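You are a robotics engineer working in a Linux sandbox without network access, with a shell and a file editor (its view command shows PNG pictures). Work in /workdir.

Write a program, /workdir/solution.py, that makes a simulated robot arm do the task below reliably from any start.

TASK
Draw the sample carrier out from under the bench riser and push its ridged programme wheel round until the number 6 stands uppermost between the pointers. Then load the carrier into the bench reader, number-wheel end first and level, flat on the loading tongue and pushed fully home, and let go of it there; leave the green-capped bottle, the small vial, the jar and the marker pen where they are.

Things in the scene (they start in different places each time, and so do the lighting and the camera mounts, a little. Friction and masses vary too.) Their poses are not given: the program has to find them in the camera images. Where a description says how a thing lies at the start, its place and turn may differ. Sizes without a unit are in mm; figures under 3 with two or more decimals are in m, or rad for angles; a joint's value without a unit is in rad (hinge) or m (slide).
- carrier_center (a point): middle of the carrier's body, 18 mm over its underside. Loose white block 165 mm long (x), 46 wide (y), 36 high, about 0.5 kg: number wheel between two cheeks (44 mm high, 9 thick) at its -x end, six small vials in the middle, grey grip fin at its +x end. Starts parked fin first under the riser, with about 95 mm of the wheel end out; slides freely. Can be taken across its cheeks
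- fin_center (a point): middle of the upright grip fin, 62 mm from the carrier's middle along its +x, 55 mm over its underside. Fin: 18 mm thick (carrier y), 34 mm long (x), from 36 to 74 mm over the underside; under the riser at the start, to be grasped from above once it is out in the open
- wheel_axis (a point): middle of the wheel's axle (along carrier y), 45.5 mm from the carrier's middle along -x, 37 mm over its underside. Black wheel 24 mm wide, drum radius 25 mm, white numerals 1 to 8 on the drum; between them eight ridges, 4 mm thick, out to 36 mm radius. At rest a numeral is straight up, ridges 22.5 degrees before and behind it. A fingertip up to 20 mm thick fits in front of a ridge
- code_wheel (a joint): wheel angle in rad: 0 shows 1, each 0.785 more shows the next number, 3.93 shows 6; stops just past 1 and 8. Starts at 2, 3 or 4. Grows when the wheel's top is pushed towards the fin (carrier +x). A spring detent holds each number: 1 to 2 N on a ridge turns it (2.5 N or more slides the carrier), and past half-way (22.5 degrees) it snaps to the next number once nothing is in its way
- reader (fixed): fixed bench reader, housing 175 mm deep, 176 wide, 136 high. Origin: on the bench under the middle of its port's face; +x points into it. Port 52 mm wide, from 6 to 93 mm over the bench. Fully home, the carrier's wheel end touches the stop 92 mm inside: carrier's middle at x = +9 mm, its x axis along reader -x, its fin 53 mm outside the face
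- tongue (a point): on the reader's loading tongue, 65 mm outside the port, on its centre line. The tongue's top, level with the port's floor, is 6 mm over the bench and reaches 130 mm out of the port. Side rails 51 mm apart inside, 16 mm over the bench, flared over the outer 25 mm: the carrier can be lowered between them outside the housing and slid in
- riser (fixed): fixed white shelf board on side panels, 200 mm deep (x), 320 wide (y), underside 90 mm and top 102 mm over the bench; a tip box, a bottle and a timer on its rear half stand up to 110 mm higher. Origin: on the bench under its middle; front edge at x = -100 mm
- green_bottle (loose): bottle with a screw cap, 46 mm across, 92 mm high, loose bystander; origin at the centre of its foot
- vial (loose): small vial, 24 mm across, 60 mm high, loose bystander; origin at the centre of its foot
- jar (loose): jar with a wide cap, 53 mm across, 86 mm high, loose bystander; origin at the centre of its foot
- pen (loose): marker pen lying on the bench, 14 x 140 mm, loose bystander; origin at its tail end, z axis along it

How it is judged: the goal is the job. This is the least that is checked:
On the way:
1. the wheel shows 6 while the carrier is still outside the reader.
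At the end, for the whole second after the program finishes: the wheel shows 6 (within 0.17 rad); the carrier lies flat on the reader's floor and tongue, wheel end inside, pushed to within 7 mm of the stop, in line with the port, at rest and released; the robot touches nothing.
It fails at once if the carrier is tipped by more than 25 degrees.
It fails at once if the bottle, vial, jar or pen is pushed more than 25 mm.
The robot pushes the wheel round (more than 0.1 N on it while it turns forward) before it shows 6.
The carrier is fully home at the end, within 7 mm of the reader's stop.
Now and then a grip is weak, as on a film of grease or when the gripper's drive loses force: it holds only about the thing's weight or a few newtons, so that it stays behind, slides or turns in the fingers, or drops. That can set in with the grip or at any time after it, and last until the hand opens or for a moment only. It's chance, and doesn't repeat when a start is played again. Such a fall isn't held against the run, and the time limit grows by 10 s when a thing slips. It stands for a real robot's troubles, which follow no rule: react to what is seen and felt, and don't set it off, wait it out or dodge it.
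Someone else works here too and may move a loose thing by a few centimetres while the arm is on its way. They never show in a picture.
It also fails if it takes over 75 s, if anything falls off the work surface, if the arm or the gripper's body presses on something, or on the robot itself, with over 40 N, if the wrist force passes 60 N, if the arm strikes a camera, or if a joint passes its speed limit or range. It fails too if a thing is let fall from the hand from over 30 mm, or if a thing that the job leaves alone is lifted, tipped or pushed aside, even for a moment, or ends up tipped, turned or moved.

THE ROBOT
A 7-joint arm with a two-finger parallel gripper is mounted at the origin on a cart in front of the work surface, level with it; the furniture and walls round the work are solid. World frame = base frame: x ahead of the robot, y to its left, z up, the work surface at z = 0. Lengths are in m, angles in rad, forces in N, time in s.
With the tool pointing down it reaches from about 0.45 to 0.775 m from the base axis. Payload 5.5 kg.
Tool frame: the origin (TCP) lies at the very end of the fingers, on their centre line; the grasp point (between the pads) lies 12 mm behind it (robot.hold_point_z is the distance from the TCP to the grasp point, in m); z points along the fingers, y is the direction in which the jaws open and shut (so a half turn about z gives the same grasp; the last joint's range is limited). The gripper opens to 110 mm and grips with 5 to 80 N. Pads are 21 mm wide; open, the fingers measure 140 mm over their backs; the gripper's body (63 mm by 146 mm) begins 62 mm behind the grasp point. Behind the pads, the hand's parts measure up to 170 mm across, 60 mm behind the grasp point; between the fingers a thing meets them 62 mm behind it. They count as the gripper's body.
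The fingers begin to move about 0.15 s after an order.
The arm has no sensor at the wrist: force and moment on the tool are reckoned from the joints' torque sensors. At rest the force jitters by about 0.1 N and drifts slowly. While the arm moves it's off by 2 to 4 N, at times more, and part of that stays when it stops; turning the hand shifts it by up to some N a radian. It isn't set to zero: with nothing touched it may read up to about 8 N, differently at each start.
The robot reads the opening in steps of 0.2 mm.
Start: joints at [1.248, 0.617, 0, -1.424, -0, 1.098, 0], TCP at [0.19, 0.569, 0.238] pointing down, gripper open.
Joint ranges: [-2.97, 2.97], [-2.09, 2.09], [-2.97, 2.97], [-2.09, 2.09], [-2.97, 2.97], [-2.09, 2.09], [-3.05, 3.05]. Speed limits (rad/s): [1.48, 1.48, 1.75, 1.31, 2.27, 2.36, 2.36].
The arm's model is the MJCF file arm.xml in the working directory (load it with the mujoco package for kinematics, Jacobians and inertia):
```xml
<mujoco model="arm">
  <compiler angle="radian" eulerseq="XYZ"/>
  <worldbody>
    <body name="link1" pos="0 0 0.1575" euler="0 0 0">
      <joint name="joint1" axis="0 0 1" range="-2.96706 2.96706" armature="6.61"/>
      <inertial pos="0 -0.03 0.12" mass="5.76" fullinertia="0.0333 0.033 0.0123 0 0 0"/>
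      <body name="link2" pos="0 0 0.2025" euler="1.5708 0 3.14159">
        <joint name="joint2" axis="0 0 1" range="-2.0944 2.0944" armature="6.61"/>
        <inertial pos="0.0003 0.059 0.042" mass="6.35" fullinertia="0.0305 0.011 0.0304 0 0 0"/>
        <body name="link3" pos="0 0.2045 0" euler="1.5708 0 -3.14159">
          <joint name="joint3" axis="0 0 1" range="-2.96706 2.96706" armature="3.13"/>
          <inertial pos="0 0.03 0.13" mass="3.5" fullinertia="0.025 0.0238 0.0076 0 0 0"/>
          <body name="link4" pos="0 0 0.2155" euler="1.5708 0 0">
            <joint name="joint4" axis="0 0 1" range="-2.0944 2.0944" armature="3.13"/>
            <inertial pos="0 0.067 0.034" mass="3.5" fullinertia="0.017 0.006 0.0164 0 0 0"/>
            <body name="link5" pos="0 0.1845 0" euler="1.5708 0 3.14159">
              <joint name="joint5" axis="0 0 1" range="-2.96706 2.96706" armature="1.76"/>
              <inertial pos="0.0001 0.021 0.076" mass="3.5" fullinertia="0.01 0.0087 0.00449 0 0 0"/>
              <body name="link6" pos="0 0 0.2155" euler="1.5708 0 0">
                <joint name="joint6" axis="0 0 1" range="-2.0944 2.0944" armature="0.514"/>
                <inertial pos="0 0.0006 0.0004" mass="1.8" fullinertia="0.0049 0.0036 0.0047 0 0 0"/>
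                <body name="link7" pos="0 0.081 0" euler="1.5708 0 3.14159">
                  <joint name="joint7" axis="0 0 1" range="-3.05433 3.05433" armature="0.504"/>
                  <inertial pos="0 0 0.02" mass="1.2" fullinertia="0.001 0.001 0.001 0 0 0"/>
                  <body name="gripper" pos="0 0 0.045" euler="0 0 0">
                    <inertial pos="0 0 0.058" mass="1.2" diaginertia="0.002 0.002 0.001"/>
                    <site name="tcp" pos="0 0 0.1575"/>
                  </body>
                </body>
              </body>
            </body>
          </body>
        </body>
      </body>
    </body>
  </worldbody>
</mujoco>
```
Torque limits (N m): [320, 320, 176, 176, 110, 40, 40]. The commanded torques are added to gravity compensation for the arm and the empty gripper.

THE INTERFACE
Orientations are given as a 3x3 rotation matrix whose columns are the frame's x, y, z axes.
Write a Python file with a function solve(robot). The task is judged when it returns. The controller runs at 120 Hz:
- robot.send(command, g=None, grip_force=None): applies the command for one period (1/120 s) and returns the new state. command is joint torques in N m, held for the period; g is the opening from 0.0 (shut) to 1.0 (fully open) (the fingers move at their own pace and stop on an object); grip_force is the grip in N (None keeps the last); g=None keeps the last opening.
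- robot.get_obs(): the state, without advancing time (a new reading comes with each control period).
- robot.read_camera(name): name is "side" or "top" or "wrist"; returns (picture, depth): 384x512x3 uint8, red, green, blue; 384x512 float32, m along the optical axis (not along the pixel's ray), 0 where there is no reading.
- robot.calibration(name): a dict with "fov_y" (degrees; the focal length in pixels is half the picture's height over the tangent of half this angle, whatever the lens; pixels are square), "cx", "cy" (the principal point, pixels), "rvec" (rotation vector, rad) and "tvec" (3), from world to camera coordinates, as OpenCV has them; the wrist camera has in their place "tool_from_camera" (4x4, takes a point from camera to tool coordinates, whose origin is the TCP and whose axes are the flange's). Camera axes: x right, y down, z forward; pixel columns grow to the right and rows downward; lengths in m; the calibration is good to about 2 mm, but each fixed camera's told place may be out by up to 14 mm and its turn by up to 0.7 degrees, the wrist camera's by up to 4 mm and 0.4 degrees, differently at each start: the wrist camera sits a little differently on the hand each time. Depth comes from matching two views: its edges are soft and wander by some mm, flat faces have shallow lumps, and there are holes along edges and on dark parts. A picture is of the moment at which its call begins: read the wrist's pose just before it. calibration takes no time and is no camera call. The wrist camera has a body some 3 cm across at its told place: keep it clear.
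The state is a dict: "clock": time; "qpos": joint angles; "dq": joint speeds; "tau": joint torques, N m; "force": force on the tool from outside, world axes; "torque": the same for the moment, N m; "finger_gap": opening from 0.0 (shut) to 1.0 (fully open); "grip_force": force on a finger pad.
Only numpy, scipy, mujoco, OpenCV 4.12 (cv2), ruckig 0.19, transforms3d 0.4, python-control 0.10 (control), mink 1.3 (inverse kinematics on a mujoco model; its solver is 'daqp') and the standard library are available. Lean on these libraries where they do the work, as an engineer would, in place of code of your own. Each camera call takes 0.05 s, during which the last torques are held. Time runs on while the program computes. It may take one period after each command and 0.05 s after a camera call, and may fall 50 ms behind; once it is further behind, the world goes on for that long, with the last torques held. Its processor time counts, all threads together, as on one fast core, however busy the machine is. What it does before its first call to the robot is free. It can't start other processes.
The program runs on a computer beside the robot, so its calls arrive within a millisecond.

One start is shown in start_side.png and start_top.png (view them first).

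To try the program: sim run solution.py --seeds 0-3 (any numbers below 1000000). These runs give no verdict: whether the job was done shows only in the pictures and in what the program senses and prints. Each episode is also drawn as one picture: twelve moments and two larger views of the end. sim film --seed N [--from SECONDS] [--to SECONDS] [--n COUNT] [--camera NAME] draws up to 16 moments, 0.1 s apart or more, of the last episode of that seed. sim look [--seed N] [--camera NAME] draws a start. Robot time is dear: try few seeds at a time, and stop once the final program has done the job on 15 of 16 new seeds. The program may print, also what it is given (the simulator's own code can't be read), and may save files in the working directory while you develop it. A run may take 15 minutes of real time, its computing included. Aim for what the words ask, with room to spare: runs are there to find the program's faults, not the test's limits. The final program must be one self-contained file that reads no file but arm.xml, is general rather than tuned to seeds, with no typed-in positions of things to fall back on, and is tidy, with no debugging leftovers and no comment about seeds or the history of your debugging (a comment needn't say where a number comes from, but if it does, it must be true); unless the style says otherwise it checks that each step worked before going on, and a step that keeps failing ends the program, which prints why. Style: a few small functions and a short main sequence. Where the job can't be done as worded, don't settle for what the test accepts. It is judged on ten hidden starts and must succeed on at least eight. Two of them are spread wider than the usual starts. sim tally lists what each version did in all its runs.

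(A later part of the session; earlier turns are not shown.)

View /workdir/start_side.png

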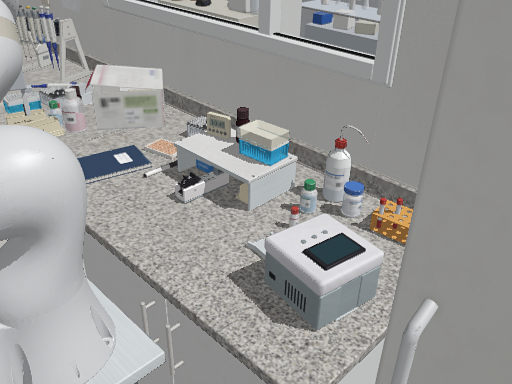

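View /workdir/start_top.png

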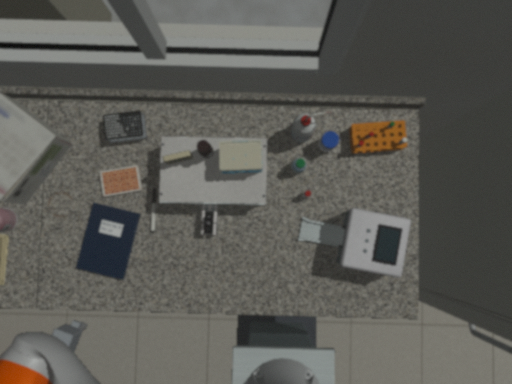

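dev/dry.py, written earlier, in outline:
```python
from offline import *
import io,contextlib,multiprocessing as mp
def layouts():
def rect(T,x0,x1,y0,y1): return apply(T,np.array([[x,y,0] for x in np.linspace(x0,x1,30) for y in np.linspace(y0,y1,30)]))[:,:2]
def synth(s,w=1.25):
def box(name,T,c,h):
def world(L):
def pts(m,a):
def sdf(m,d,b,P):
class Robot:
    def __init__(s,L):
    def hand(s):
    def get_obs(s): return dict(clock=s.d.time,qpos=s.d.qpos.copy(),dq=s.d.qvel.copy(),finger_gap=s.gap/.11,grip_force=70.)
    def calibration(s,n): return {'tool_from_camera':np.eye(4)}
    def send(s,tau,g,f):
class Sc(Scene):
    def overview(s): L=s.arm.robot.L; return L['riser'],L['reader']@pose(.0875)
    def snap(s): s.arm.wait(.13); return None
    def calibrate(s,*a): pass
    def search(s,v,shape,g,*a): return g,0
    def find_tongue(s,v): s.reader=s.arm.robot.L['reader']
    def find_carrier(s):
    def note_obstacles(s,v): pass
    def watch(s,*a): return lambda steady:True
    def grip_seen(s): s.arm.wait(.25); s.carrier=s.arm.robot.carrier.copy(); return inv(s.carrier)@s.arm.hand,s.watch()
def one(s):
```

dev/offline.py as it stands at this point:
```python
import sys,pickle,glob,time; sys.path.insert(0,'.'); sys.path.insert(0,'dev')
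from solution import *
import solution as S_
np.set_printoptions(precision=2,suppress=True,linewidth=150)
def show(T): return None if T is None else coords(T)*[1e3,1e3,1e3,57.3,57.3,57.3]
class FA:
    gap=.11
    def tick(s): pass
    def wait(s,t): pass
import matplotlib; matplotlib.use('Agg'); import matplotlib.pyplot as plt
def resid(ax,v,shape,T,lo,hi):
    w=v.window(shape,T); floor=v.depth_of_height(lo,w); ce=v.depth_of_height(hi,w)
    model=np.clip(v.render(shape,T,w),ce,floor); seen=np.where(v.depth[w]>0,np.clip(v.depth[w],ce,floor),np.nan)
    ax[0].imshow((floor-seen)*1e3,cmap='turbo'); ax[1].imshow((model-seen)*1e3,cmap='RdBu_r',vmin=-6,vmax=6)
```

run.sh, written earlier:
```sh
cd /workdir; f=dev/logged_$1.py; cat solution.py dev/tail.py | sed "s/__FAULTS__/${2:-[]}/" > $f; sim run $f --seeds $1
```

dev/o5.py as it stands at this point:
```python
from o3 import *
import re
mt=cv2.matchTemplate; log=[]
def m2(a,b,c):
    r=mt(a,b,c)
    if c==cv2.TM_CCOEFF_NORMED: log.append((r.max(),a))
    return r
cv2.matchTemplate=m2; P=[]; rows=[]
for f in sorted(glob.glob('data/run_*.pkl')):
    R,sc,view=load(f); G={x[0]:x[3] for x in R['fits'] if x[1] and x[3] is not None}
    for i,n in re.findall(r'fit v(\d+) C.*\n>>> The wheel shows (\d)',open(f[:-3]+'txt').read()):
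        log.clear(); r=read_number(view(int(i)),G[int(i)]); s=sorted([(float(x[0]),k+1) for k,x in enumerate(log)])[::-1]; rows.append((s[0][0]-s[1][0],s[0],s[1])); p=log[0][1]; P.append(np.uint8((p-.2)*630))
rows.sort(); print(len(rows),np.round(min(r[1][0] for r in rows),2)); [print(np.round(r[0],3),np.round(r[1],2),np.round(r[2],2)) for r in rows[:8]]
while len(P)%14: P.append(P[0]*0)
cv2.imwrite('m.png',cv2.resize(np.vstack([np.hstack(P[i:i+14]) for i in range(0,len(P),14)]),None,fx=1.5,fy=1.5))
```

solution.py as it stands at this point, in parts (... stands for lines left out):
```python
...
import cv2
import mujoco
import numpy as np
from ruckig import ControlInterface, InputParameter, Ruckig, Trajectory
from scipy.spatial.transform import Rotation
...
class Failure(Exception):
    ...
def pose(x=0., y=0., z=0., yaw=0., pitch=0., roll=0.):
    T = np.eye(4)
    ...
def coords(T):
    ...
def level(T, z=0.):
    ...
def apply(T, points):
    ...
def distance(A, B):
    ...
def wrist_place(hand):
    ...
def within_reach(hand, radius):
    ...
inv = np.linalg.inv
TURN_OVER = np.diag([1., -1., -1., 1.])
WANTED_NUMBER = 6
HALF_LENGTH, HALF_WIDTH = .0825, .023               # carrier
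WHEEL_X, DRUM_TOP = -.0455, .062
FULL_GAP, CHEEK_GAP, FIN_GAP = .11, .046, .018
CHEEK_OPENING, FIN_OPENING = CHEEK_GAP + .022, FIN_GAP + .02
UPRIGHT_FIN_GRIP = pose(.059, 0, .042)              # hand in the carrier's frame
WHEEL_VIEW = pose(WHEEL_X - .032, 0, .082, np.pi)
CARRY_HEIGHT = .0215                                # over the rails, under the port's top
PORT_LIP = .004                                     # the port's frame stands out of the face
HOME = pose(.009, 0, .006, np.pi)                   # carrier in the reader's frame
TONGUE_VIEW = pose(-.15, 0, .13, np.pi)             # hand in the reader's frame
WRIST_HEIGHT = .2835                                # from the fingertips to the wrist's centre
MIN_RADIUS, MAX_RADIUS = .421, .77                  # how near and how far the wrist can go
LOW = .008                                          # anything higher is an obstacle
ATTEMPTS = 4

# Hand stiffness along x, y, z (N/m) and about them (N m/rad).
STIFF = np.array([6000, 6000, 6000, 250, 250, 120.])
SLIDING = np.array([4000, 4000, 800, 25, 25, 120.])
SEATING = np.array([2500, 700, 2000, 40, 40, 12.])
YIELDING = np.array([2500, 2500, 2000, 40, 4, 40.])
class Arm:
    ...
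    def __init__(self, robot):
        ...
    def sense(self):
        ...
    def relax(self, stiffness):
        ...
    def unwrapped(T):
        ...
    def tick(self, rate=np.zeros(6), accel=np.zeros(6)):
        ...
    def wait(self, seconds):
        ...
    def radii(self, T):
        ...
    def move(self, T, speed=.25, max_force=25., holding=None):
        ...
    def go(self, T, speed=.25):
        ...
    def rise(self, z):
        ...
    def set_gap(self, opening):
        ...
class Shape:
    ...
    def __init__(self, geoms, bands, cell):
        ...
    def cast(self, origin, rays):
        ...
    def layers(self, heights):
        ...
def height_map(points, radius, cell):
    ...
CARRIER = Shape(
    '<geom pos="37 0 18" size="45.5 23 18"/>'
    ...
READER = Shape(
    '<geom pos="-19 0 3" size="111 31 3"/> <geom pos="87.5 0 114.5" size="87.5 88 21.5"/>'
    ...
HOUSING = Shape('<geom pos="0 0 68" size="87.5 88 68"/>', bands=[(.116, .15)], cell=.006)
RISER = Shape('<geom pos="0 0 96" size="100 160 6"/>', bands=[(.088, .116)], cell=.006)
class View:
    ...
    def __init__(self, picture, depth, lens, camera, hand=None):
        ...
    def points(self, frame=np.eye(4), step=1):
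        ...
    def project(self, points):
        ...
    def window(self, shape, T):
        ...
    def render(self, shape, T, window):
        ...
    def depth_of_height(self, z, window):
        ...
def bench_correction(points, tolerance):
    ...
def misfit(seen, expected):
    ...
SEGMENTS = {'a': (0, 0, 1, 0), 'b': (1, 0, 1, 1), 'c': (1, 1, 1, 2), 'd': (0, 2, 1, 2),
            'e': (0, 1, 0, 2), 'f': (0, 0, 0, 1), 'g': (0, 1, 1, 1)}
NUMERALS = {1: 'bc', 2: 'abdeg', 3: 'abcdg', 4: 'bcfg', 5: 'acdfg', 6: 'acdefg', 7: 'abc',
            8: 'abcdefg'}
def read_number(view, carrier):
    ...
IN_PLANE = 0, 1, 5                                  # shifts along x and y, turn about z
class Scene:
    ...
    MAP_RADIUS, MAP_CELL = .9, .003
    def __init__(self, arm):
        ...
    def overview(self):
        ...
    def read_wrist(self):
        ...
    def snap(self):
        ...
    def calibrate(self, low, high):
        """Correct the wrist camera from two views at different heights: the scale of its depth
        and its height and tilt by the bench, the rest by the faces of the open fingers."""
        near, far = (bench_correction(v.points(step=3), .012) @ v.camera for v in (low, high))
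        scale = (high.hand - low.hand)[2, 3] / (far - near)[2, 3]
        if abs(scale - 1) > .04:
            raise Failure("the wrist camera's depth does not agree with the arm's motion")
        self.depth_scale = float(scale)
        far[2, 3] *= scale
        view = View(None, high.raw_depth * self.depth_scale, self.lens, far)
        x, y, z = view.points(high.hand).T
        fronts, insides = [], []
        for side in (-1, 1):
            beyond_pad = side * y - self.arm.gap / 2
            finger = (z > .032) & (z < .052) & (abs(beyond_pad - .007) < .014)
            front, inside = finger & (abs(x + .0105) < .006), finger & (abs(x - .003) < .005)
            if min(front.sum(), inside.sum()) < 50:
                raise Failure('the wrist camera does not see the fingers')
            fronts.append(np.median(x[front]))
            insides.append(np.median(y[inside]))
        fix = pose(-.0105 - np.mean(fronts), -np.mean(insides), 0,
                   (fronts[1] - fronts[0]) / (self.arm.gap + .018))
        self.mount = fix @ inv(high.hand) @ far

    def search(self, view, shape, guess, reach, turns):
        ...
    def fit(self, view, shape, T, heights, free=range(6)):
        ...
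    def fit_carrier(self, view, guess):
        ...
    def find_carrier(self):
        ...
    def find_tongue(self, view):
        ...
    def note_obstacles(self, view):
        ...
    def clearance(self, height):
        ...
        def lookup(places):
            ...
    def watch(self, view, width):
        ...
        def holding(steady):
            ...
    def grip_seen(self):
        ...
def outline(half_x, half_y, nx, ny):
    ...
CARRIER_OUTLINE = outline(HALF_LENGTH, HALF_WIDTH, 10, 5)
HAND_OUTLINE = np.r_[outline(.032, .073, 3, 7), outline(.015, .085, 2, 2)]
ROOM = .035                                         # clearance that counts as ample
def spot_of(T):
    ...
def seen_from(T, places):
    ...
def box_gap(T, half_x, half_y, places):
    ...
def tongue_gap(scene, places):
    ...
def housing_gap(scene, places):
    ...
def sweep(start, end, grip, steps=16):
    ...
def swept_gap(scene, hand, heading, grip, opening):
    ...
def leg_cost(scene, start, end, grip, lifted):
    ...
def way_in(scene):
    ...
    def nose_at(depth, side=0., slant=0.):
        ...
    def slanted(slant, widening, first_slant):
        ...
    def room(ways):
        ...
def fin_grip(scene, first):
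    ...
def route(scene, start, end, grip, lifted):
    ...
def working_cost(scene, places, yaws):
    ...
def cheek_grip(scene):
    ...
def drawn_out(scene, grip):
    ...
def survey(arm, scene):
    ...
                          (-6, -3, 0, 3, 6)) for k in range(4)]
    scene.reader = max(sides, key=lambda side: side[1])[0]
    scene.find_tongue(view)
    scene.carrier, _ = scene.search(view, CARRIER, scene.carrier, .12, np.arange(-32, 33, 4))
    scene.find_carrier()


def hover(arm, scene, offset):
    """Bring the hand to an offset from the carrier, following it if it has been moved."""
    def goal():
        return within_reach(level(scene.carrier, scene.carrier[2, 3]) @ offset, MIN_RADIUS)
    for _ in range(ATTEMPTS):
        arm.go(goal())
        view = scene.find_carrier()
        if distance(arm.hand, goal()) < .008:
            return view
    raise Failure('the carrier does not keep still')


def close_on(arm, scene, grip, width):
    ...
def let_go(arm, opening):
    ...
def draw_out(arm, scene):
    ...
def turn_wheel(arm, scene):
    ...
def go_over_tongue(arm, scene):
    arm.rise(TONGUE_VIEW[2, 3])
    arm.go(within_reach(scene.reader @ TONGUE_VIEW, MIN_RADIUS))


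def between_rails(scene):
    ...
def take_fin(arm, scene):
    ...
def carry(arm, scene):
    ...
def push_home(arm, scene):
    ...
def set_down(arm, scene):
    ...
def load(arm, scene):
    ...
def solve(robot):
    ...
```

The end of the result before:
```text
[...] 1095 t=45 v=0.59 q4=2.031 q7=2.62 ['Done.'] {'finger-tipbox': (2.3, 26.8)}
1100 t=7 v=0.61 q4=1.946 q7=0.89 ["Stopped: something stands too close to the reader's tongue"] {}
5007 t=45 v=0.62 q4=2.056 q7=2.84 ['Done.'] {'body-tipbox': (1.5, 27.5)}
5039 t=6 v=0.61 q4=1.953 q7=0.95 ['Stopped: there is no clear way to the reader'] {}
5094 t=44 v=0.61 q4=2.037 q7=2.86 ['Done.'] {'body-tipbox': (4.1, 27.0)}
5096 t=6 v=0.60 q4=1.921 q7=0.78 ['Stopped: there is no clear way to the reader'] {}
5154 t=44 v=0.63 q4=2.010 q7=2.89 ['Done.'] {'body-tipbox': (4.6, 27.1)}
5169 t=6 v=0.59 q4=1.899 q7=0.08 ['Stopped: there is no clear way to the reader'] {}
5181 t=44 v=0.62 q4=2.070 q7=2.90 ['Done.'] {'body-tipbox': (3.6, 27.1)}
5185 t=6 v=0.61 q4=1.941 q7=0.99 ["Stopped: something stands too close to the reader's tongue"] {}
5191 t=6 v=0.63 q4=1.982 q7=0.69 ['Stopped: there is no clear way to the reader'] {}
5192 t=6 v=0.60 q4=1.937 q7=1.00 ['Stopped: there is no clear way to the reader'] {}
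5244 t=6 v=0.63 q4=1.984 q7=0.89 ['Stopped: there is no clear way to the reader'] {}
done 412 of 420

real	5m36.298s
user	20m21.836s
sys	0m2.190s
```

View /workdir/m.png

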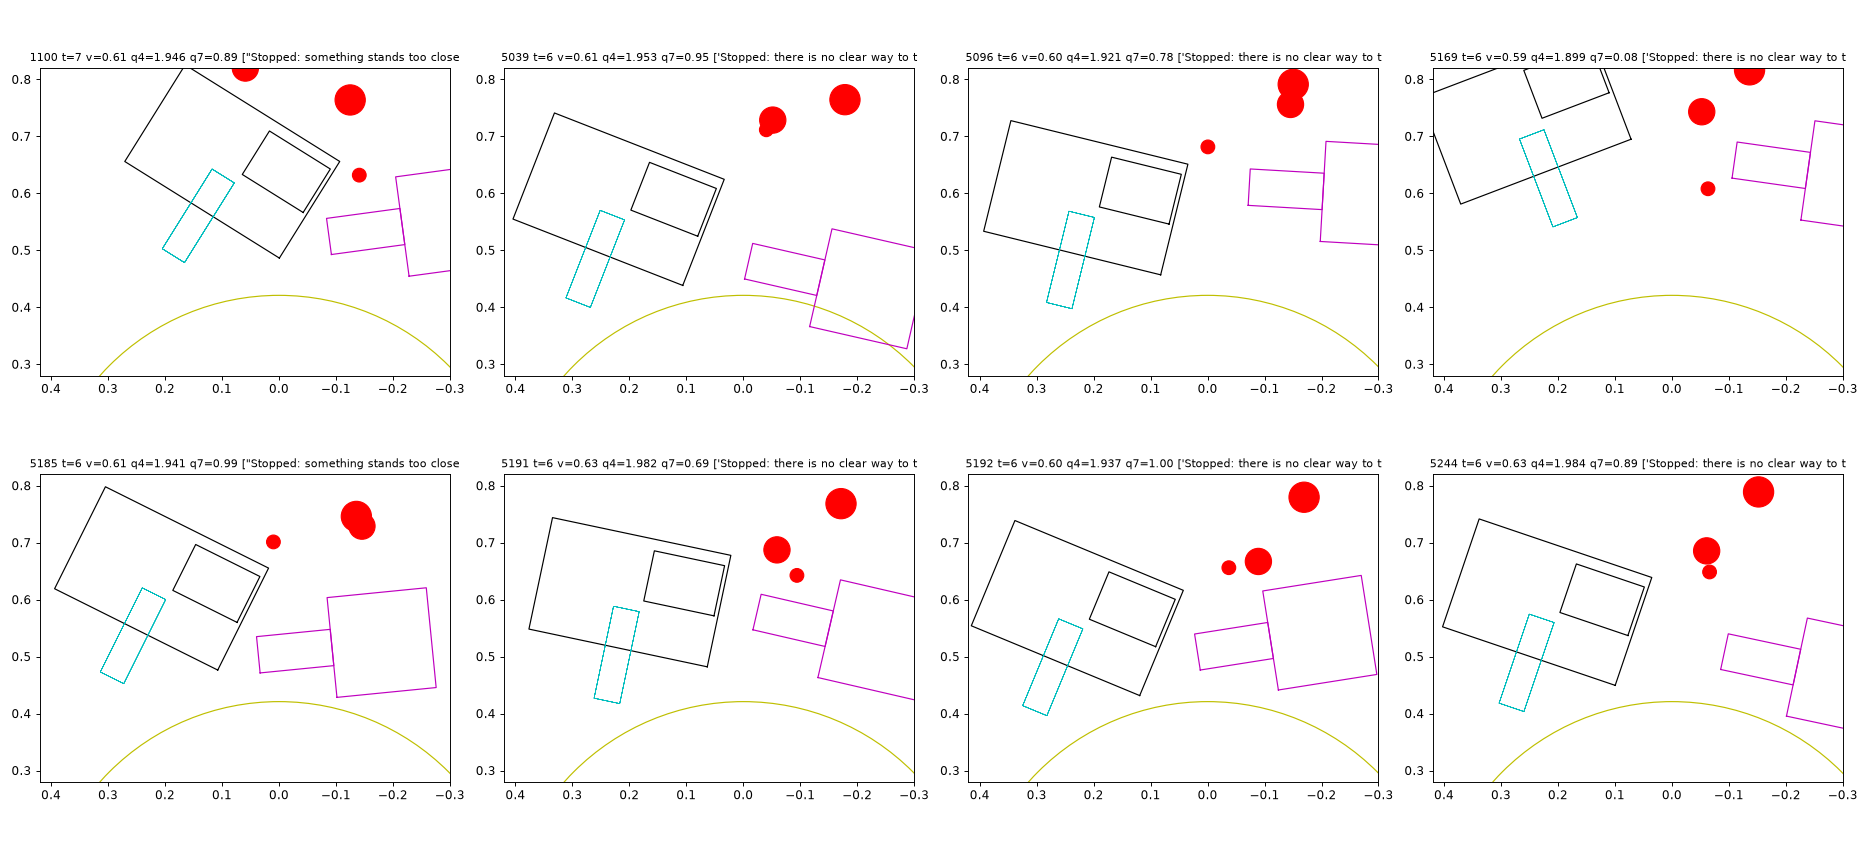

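```bash
cd /workdir && python - <<'E'
exec(open('dev/ed.py').read())
rep('''def hover(arm, scene, offset):''','''def travel(arm, T):
    """Go to a hand pose, or as near as the base allows; a long way is taken high up."""
    T = within_reach(T, MIN_RADIUS)
    if distance(level(arm.hand), level(T)) > .15:
        arm.rise(TRAVEL_HEIGHT)
        arm.go(pose(z=TRAVEL_HEIGHT - T[2, 3]) @ T)
    arm.go(T)


def hover(arm, scene, offset):''')
rep('''    """Go to a hand pose, or as near as the base allows; a long way is taken high up."""
    T = within_reach(T, MIN_RADIUS)
''','''    """Go to a hand pose; a long way is taken over the top of the riser's tip box."""
''')
rep("        arm.go(goal())","        travel(arm, goal())")
rep("    arm.go(within_reach(scene.reader @ TONGUE_VIEW, MIN_RADIUS))","    travel(arm, within_reach(scene.reader @ TONGUE_VIEW, MIN_RADIUS))")
rep("WRIST_HEIGHT = ","TRAVEL_HEIGHT = .2\nWRIST_HEIGHT = ")
save()
E
awk 'length>100' solution.py; export OMP_NUM_THREADS=1 OPENBLAS_NUM_THREADS=1; python dev/dry.py "list(LAY)+list(range(5000,5200))" | cut -c1-220
cat > dev/tim.py <<'E'
from dry import *
T=[];last=[0]
snd=Robot.send
def send(s,*a):
    if last[0]: T.append(time.process_time()-last[0])
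    snd(s,*a); last[0]=time.process_time()
Robot.send=send
for s in (0,305,1081):
    T.clear(); last[0]=0; print(one(s)[3]); print(np.sort(T)[::-1][:16]*1e3)
E
python dev/tim.py
```

```text
1100 t=7 v=0.61 q4=1.946 q7=0.89 ["Stopped: something stands too close to the reader's tongue"] {}
5039 t=6 v=0.61 q4=1.953 q7=0.95 ['Stopped: there is no clear way to the reader'] {}
5096 t=7 v=0.60 q4=1.921 q7=0.78 ['Stopped: there is no clear way to the reader'] {}
5169 t=7 v=0.59 q4=1.899 q7=0.08 ['Stopped: there is no clear way to the reader'] {}
5185 t=6 v=0.61 q4=1.941 q7=0.99 ["Stopped: something stands too close to the reader's tongue"] {}
5191 t=6 v=0.63 q4=1.982 q7=0.69 ['Stopped: there is no clear way to the reader'] {}
5192 t=6 v=0.60 q4=1.937 q7=1.00 ['Stopped: there is no clear way to the reader'] {}
done 313 of 320
0 t=42 v=0.67 q4=1.955 q7=1.82 ['Done.'] {}
[26.8  22.56 22.11 17.91 17.9  17.81 11.73 11.18  9.81  8.32  7.54  7.43  7.39  7.23  6.94  6.45]
305 t=48 v=0.68 q4=1.974 q7=1.90 ['Done.'] {}
[25.3  25.21 22.8  22.66 21.   16.28 15.09 15.01 14.62 13.82 13.79 12.42 12.25 12.22  9.88  9.82]
1081 t=52 v=0.81 q4=2.069 q7=1.59 ['The carrier is 27.4 mm short of the stop.', 'Done.'] {}
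[26.64 14.43 14.41 13.84 11.69 11.3   8.54  8.26  8.26  7.61  7.55  6.71  6.54  6.52  6.11  5.63]
```

```bash
cd /workdir && for s in 304-305 1081 1017; do bash dev/run.sh $s | grep -vE "drawn|printed|shows [2-5]|^[12] run"; done; sim tally | tail -3; for f in $(ls -t data/run_*.txt | head -2); do echo == $f; sed -n '/shows 6/,$p' $f | cut -c1-200; done
```

```text
seed 304: ran (5.91 s)
  peaks (forces smoothed over 0.04 s; joint_speed as a share of its limit): {'wrist_N': 2.41, 'joint_speed': 0.6}
    Stopped: the wrist camera does not see the fingers
    data/run_23057309 t=4.6
seed 305: ran (49.04 s, 0.47 s of it while the program computed)
  peaks (forces smoothed over 0.04 s; joint_speed as a share of its limit): {'wrist_N': 16.82, 'joint_speed': 0.68}
    The wheel shows 6
    The carrier is 0.0 mm short of the stop.
    Done.
    data/run_23068684 t=47.7
seed 1081: ran (55.82 s, 0.51 s of it while the program computed)
  peaks (forces smoothed over 0.04 s; joint_speed as a share of its limit): {'wrist_N': 21.85, 'joint_speed': 0.74}
    The wheel shows 6
    The carrier slipped or caught; taking it again.
    The carrier is 106.4 mm short of the stop.
    The carrier is 29.6 mm short of the stop.
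    The carrier is 0.0 mm short of the stop.
    Done.
    data/run_23083049 t=54.5
seed 1017: ran (5.23 s)
  peaks (forces smoothed over 0.04 s; joint_speed as a share of its limit): {'wrist_N': 2.4, 'joint_speed': 0.62}
    Stopped: the wrist camera does not see the fingers
    data/run_23084988 t=3.9
version 20, solution.py: 8 runs, on seeds 300-307; peak wrist force 17 N, highest fall 0 mm, largest shift of a thing to be left alone 1 mm
version 21, dev/logged_1017_5411.py: 4 runs, on seeds 304-305,1017,1081; peak wrist force 22 N, highest fall 0 mm, largest shift of a thing to be left alone 1 mm
The program as it stands hasn't run.
== data/run_23084988.txt
== data/run_23083049.txt
>>> The wheel shows 6
24.62 move [429.5 241.2 130.  -81.7   0.    0. ] True push max 2.4 end [-0.8 -0.5  1.3] err [-0.1 -0.   0.3] gap 38.0 []
25.22 move [429.5 241.2 200.  -81.7   0.    0. ] True push max 2.5 end [-0.6 -0.4  1.1] err [-0.1 -0.   0.2] gap 38.0 []
25.90 move [420.2 -25.4 200.   98.7   0.    0. ] True push max 2.7 end [-0.3 -0.2 -0.1] err [-0.  -0.1  0. ] gap 38.0 []
28.41 move [420.2 -25.4 130.   98.7   0.    0. ] True push max 3.4 end [ 0.8  0.1 -1.8] err [ 0.1 -0.  -0.4] gap 38.0 []
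29.34   fit v13 R [ 416.1 -171.     0.   -81.7    0.     0. ] mis 0.0004962286621675268
29.38 move [420.2 -25.4 200.   98.7   0.    0. ] True push max 3.4 end [-1.2  0.1  1.4] err [-0.1  0.   0.3] gap 38.0 []
30.06 move [409.2 380.4 200.   98.3 -20.    0. ] True push max 5.5 end [ 0.6  1.1 -0.2] err [ 0.1  0.4 -0.1] gap 38.0 []
32.07 move [409.2 380.4 116.2  98.3 -20.    0. ] True push max 3.4 end [ 0.7 -0.1 -1.2] err [ 0.1  0.1 -0.3] gap 38.0 []
33.00   fit v14 C [417.9 318.3  -0.2  98.4  -0.1  -0. ] mis 0.009948345131050315
33.01 move [408.6 380.6  53.1  98.4 -20.1  -0. ] True push max 2.3 end [ 0.2  0.3 -1.1] err [ 0.  -0.  -0.2] gap 38.0 []
34.50   fit v15 C [417.9 318.3  -0.3  98.3  -0.1   0. ] mis 0.014306555602616594
35.42   fit v16 C [417.7 318.3  -0.2  98.4  -0.2  -0.1] mis 0.009675090252707581
        in hand [ 63.1  -0.2  53.1  -0.  -19.9   0.1]
35.42 move [409.  380.8  74.6  98.3 -19.9   0.1] True push max 7.3 end [-0.4  0.1  6.4] err [-0.  -0.   0.9] gap 17.7 [0.0, 0.0]
36.27   fit v17 C [418.  318.6  20.5  98.4  -0.2  -0.1] mis 0.010102467888584212
        in hand [ 63.1  -0.2  53.   -0.1 -19.7   0.1]
36.27 move [463.3  25.5  74.5  98.2 -19.7   0.1] True push max 7.0 end [ 0.  -1.   4.9] err [ 0.1 -0.2  0.8] gap 17.7 [0.0, 0.0, 0.0, 0.0, 0.0, 0.0, 0.0, 0.0, 0.0, 0.0, 0.0, 0.0, 0.0, 0.0, 0.0, 0.0, 0
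40.11 move [393.5 -15.1  74.5  98.2 -19.7   0.1] True push max 6.8 end [-1.2 -1.   5.1] err [-0.2 -0.1  0.9] gap 17.7 [0.0, 0.0, 0.0, 0.0]
41.40   fit v18 C [402.5 -77.4  20.4  98.3  -0.    0.2] mis 0.010260609855966087
        in hand [ 63.1  -0.2  53.2  -0.  -19.7   0.1]
41.40 move [393.4 -15.1  74.7  98.3 -19.7   0.1] True push max 4.7 end [0.5 0.2 4.2] err [-0.1  0.   0.7] gap 17.5 []
41.55 move [393.4 -15.1  65.2  98.3 -19.7   0.1] False push max 5.3 end [ 0.1 -3.1 -2.3] err [-0.  -1.2  0.3] gap 17.5 [0.95]
>>> The carrier slipped or caught; taking it again.
41.78 move [393.4 -14.1  53.2  98.4 -20.    0. ] False push max 16.1 end [  2.   -3.9 -12.8] err [ 0.2 -1.9 -3.4] gap 17.5 []
43.20   fit v19 C [402.  -74.7   5.8  98.4  -0.1   0. ] mis 0.014737846577956846
>>> The carrier is 106.4 mm short of the stop.
43.67 move [392.8 -12.3  59.1  98.4 -20.1   0.1] True push max 2.7 end [ 0.5 -0.6 -2. ] err [ 0.  -0.1 -0.1] gap 38.0 []
44.64 move [404.3 -90.3  59.1  98.3 -20.1   0.1] True push max 5.8 end [ 0.6 -4.1 -0.3] err [ 0.3 -1.8  0. ] gap 17.7 [0.0, 0.0, 0.0, 0.0, 0.0, 0.0, 0.0]
46.42 move [404.  -88.5 130.   97.9 -19.9   0.2] True push max 3.6 end [-0.8  0.7  1.8] err [-0.1  0.   0.4] gap 38.0 []
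47.11 move [420.3 -24.1 130.   98.4   0.    0. ] True push max 8.6 end [-0.4  5.2  0.4] err [-0.   0.9  0.1] gap 38.0 []
48.08   fit v21 C [ 412.4 -150.8    5.8   97.9   -0.1    0. ] mis 0.011906579148221645
>>> The carrier is 29.6 mm short of the stop.
48.08 move [404.3 -91.7 113.   97.9  -4.1   0. ] True push max 5.7 end [-0.5 -3.5 -1. ] err [-0.1 -0.5 -0.1] gap 38.0 []
48.77 move [404.2 -91.6  50.   97.9  -4.1   0. ] True push max 3.4 end [ 0.6  0.1 -1.6] err [ 0.  -0.  -0.2] gap 38.0 []
50.59 move [ 408.  -115.8   50.1   98.3   -4.1    0. ] True push max 4.5 end [ 0.7 -4.  -0.1] err [ 0.3 -1.2 -0. ] gap 17.7 [0.0]
51.14 move [ 410.5 -132.7   50.1   98.3   -4.1    0. ] False push max 17.4 end [  1.9 -14.7  -0.7] err [ 0.8 -5.3 -0.2] gap 17.7 []
52.56 move [ 408.5 -120.9  130.    98.3   -4.1    0. ] True push max 4.2 end [-0.8  0.3  2.1] err [-0.2  0.1  0.4] gap 38.0 []
53.27 move [420.3 -24.1 130.   98.4   0.    0. ] True push max 6.3 end [ 0.   3.  -0.2] err [0.  0.7 0. ] gap 38.0 []
54.26   fit v23 C [ 417.  -181.     6.6   97.9    0.9   -0.2] mis 0.009496868054152355
>>> The carrier is 0.0 mm short of the stop.
>>> Done.
```

```bash
cd /workdir && cat data/run_23057309.txt data/run_23084988.txt; grep -h "^calib" data/run_*.txt | sort -u; cat > dev/cal.py <<'E'
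from offline import *
fs=sys.argv[1:]; fig,ax=plt.subplots(len(fs),4,figsize=(22,5*len(fs)),squeeze=False)
for f,a in zip(fs,ax):
    R=pickle.load(open(f,'rb')); v=R['views'][1]; a[0].imshow(v[0]); a[1].imshow(v[1],vmax=.55,cmap='turbo')
    V=View(v[0],v[1],R['lens'],v[3]); x,y,z=V.points().T*1e3; m=z>-10
    a[2].scatter(y[m],z[m],c=x[m],s=2,cmap='turbo',vmin=-20,vmax=20); a[2].grid(); m=(z>32)&(z<52); a[3].scatter(y[m],x[m],c=z[m],s=2); a[3].grid(); print(show(v[3]),v[4],[show(w[2]) for w in R['views'][:2]])
plt.tight_layout(); plt.savefig('m.png',dpi=85)
E
python dev/cal.py data/run_23057309.pkl data/run_23084988.pkl data/run_23068684.pkl
```

View /workdir/m.png

```text
 0.38 move [ 392.4  343.8  218.5 -144.3    0.    -0. ] True push max 7.5 end [ 1.5 -0.8  0.1] err [ 0.2 -0.5  0. ] gap 110.0 []
 1.68 move [451.   -6.9 200.  180.    0.    0. ] True push max 9.3 end [ 0.9 -1.1 -0.3] err [ 0.1 -0.7 -0. ] gap 110.0 []
 3.24 move [ 451.    -6.9  360.  -180.     0.     0. ] True push max 3.9 end [0.2 0.1 0.7] err [ 0.  -0.   0.2] gap 110.0 []
>>> Stopped: the wrist camera does not see the fingers
 0.38 move [461.5  35.8 200.  180.    0.    0. ] True push max 10.0 end [ 1.1 -0.9 -0.5] err [ 0.3 -0.6 -0.1] gap 110.0 []
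 2.56 move [ 461.5   35.8  360.  -180.     0.     0. ] True push max 3.8 end [ 0.2 -0.   1. ] err [0.  0.  0.2] gap 110.0 []
>>> Stopped: the wrist camera does not see the fingers
calib 0.9985090661258492 [-0.1  0.1  2.3  0.3 -0.  -0.2]
calib 1.0016023654579183 [-0.6 -1.1 -0.8 -0.3  0.   0.1]
calib 1.0031077335829368 [ 0.8 -1.7  2.7 -0.2  0.1  0. ]
calib 1.0107744390424955 [ 0.1 -1.5  2.4 -0.3 -0.2  0.3]
calib [ 0.2 -2.7 -1.6  0.1 -0.2 -0.1]
calib [ 0.2 -2.8 -1.6  0.1 -0.2 -0.1]
calib [ 0.6 -0.1 -0.4  0.3 -0.   0.2]
calib [ 0.8 -1.6 -2.9 -0.2 -0.2  0.3]
calib [ 1.1  2.9 -3.5  0.   0.3  0.2]
calib [ 1.6 -0.3 -2.   0.1  0.   0.3]
calib [ 2.1 -3.5  1.8  0.2  0.  -0.2]
calib [ 2.7 -0.  -3.7  0.2 -0.  -0.1]
calib [-1.8 -0.7  0.6  0.  -0.3  0.3]
calib [-1.9 -1.9  0.7 -0.1  0.   0.4]
calib [-2.   2.   2.6 -0.1 -0.   0.3]
calib [-2.6 -0.2  4.2  0.1 -0.1  0.1]
calib [-2.7 -1.9  1.3 -0.   0.  -0.3]
calib [-2.8  0.1  0.6  0.2  0.1  0.3]
[-71.42   1.31 137.13  90.02   0.07 163.81] 0.11002588235294115 [array([522.29,  -7.11, 337.95, -90.04,  -0.2 , 163.84]), array([522.36,  -8.19, 497.27, -89.99,   0.07, 163.83])]
[-71.41   1.31 137.13  90.02   0.07 163.81] 0.11002588235294115 [array([532.36,  35.44, 339.7 , -90.03,  -0.17, 163.93]), array([532.85,  34.47, 499.22, -90.  ,   0.07, 163.84])]
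[-71.42   1.31 137.13  90.02   0.07 163.81] 0.11002588235294115 [array([589.43,  99.2 , 338.85, -90.02,  -0.06, 163.96]), array([589.95,  98.66, 498.2 , -89.99,   0.08, 163.85])]
```

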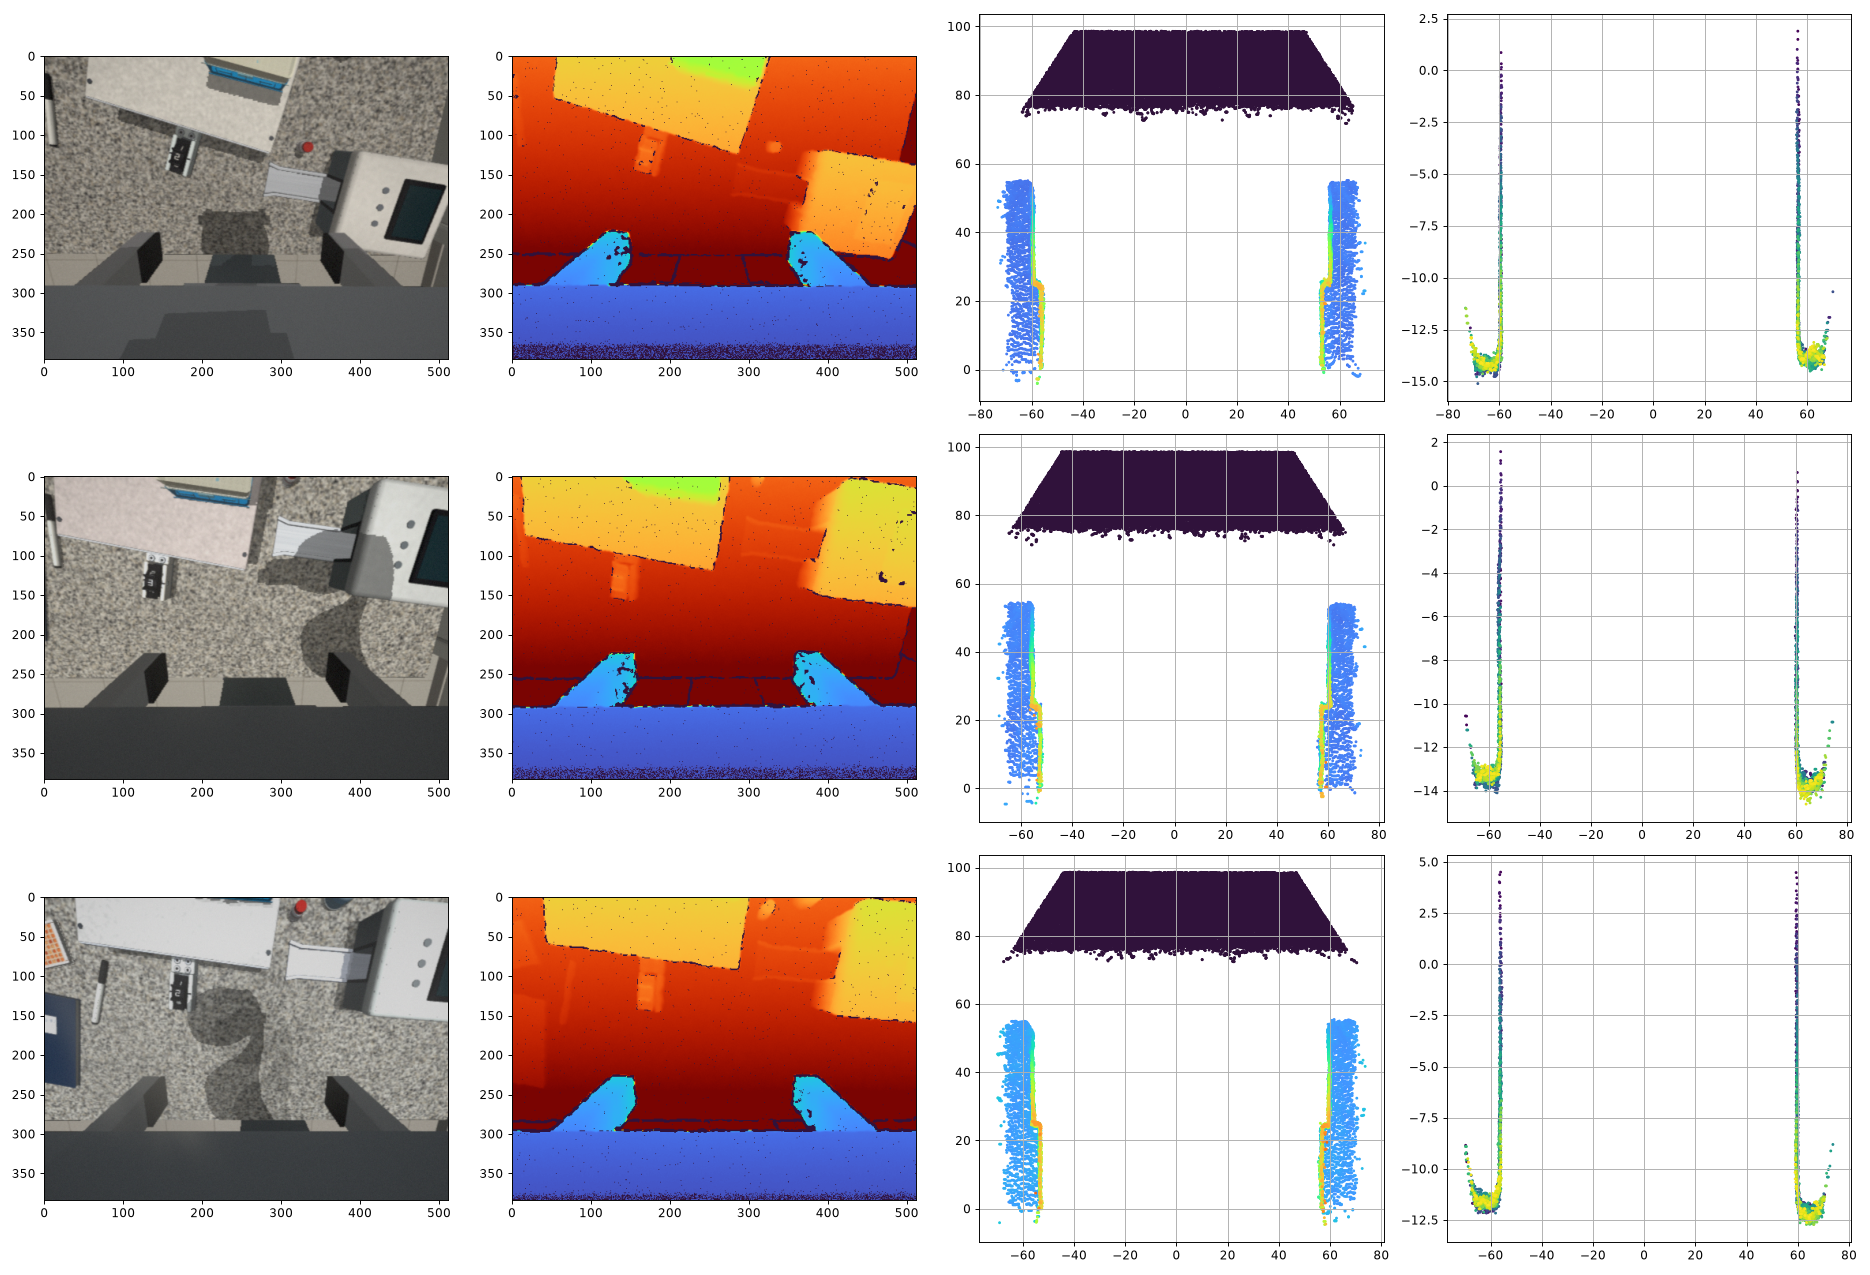

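```bash
cd /workdir && cp solution.py dev/sol_before.py && python - <<'E'
exec(open('dev/ed.py').read())
between("            front, inside = finger & (abs(x + .0105)","        fix = pose(",'''            if finger.sum() < 300:
                raise Failure('the wrist camera does not see the fingers')
            # Most of what is seen is the finger's front; what lies behind is its inner face.
            fronts.append(np.percentile(x[finger], 35))
            insides.append(np.median(y[finger][x[finger] > np.percentile(x[finger], 85)]))
''')
save()
E
cat > dev/cal2.py <<'E'
from offline import *
import sol_before
seen=set()
for f in sorted(glob.glob('data/run_*.pkl')):
    R=pickle.load(open(f,'rb'))
    if len(R['views'])<2: continue
    v=R['views'][1]; V=View(v[0],v[1],R['lens'],v[3]); x,y,z=V.points().T; key=round(float(np.median(x[(z>.032)&(z<.052)]))*2e4) if ((z>.032)&(z<.052)).any() else None
    if key in seen or v[4]<.1: continue
    seen.add(key); row=[]; I=[]
    for side in (-1,1):
        fi=(z>.032)&(z<.052)&(abs(side*y-v[4]/2-.007)<.014); fr=fi&(abs(x+.0105)<.006); ins=fi&(abs(x-.003)<.005)
        f0=np.median(x[fr]); rel=fi&(x>f0+.004)
        row+=[fi.sum(),ins.sum(),1e3*f0,1e3*(np.percentile(x[fi],35)-f0),1e3*(np.percentile(x[fi],85)-f0),1e3*(np.median(y[fi][x[fi]>np.percentile(x[fi],85)])-np.median(y[ins]))]
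    print(np.array(row))
E
python dev/cal2.py 2>&1 | tail -30
```

```text
[1689.    278.    -10.61   -0.06    9.17    0.   1734.    281.    -10.57   -0.06    9.06    0.02]
[1738.    273.    -10.55   -0.03    8.84   -0.01 1681.    257.    -10.5    -0.04    8.59   -0.  ]
[1530.    252.    -10.35   -0.03    9.12   -0.   1569.    274.    -10.38   -0.03    9.17   -0.01]
[1717.    223.    -10.63   -0.1     7.85   -0.02 1690.    209.    -10.72   -0.07    7.63   -0.01]
[1748.    280.    -10.63   -0.05    9.14   -0.   1714.    277.    -10.51   -0.07    9.      0.04]
[1762.    354.    -10.27    0.     10.29   -0.04 1723.    338.    -10.41   -0.      9.97   -0.  ]
[1742.    247.    -10.52   -0.08    8.17   -0.   1584.    207.    -10.51   -0.07    7.87    0.01]
[1456.    194.    -10.63   -0.1     8.05   -0.01 1549.    226.    -10.61   -0.07    8.52    0.  ]
[1662.    264.    -10.58   -0.04    9.05   -0.01 1751.    280.    -10.53   -0.05    8.83    0.01]
[1509.    261.    -10.58   -0.03    9.32   -0.   1506.    272.    -10.41   -0.01    9.65    0.02]
[1478.    100.    -10.45   -0.11    5.55    0.03 1430.    108.    -10.55   -0.11    6.05    0.03]
[1476.    161.    -10.89   -0.08    7.55   -0.01 1490.    131.    -11.52   -0.14    7.4    -0.03]
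[1429.     90.    -11.35   -0.15    5.9     0.   1361.    103.    -11.8    -0.15    6.75    0.04]
[1409.     27.    -13.86   -0.21    5.87   -0.12 1293.     27.    -13.56   -0.15    5.94    0.16]
[1719.    364.     -9.62    0.03    9.87   -0.06 1680.    304.    -10.38   -0.03    9.49   -0.01]
[1324.     37.    -13.08   -0.16    6.     -0.45 1288.     22.    -13.31   -0.22    5.43   -0.06]
```

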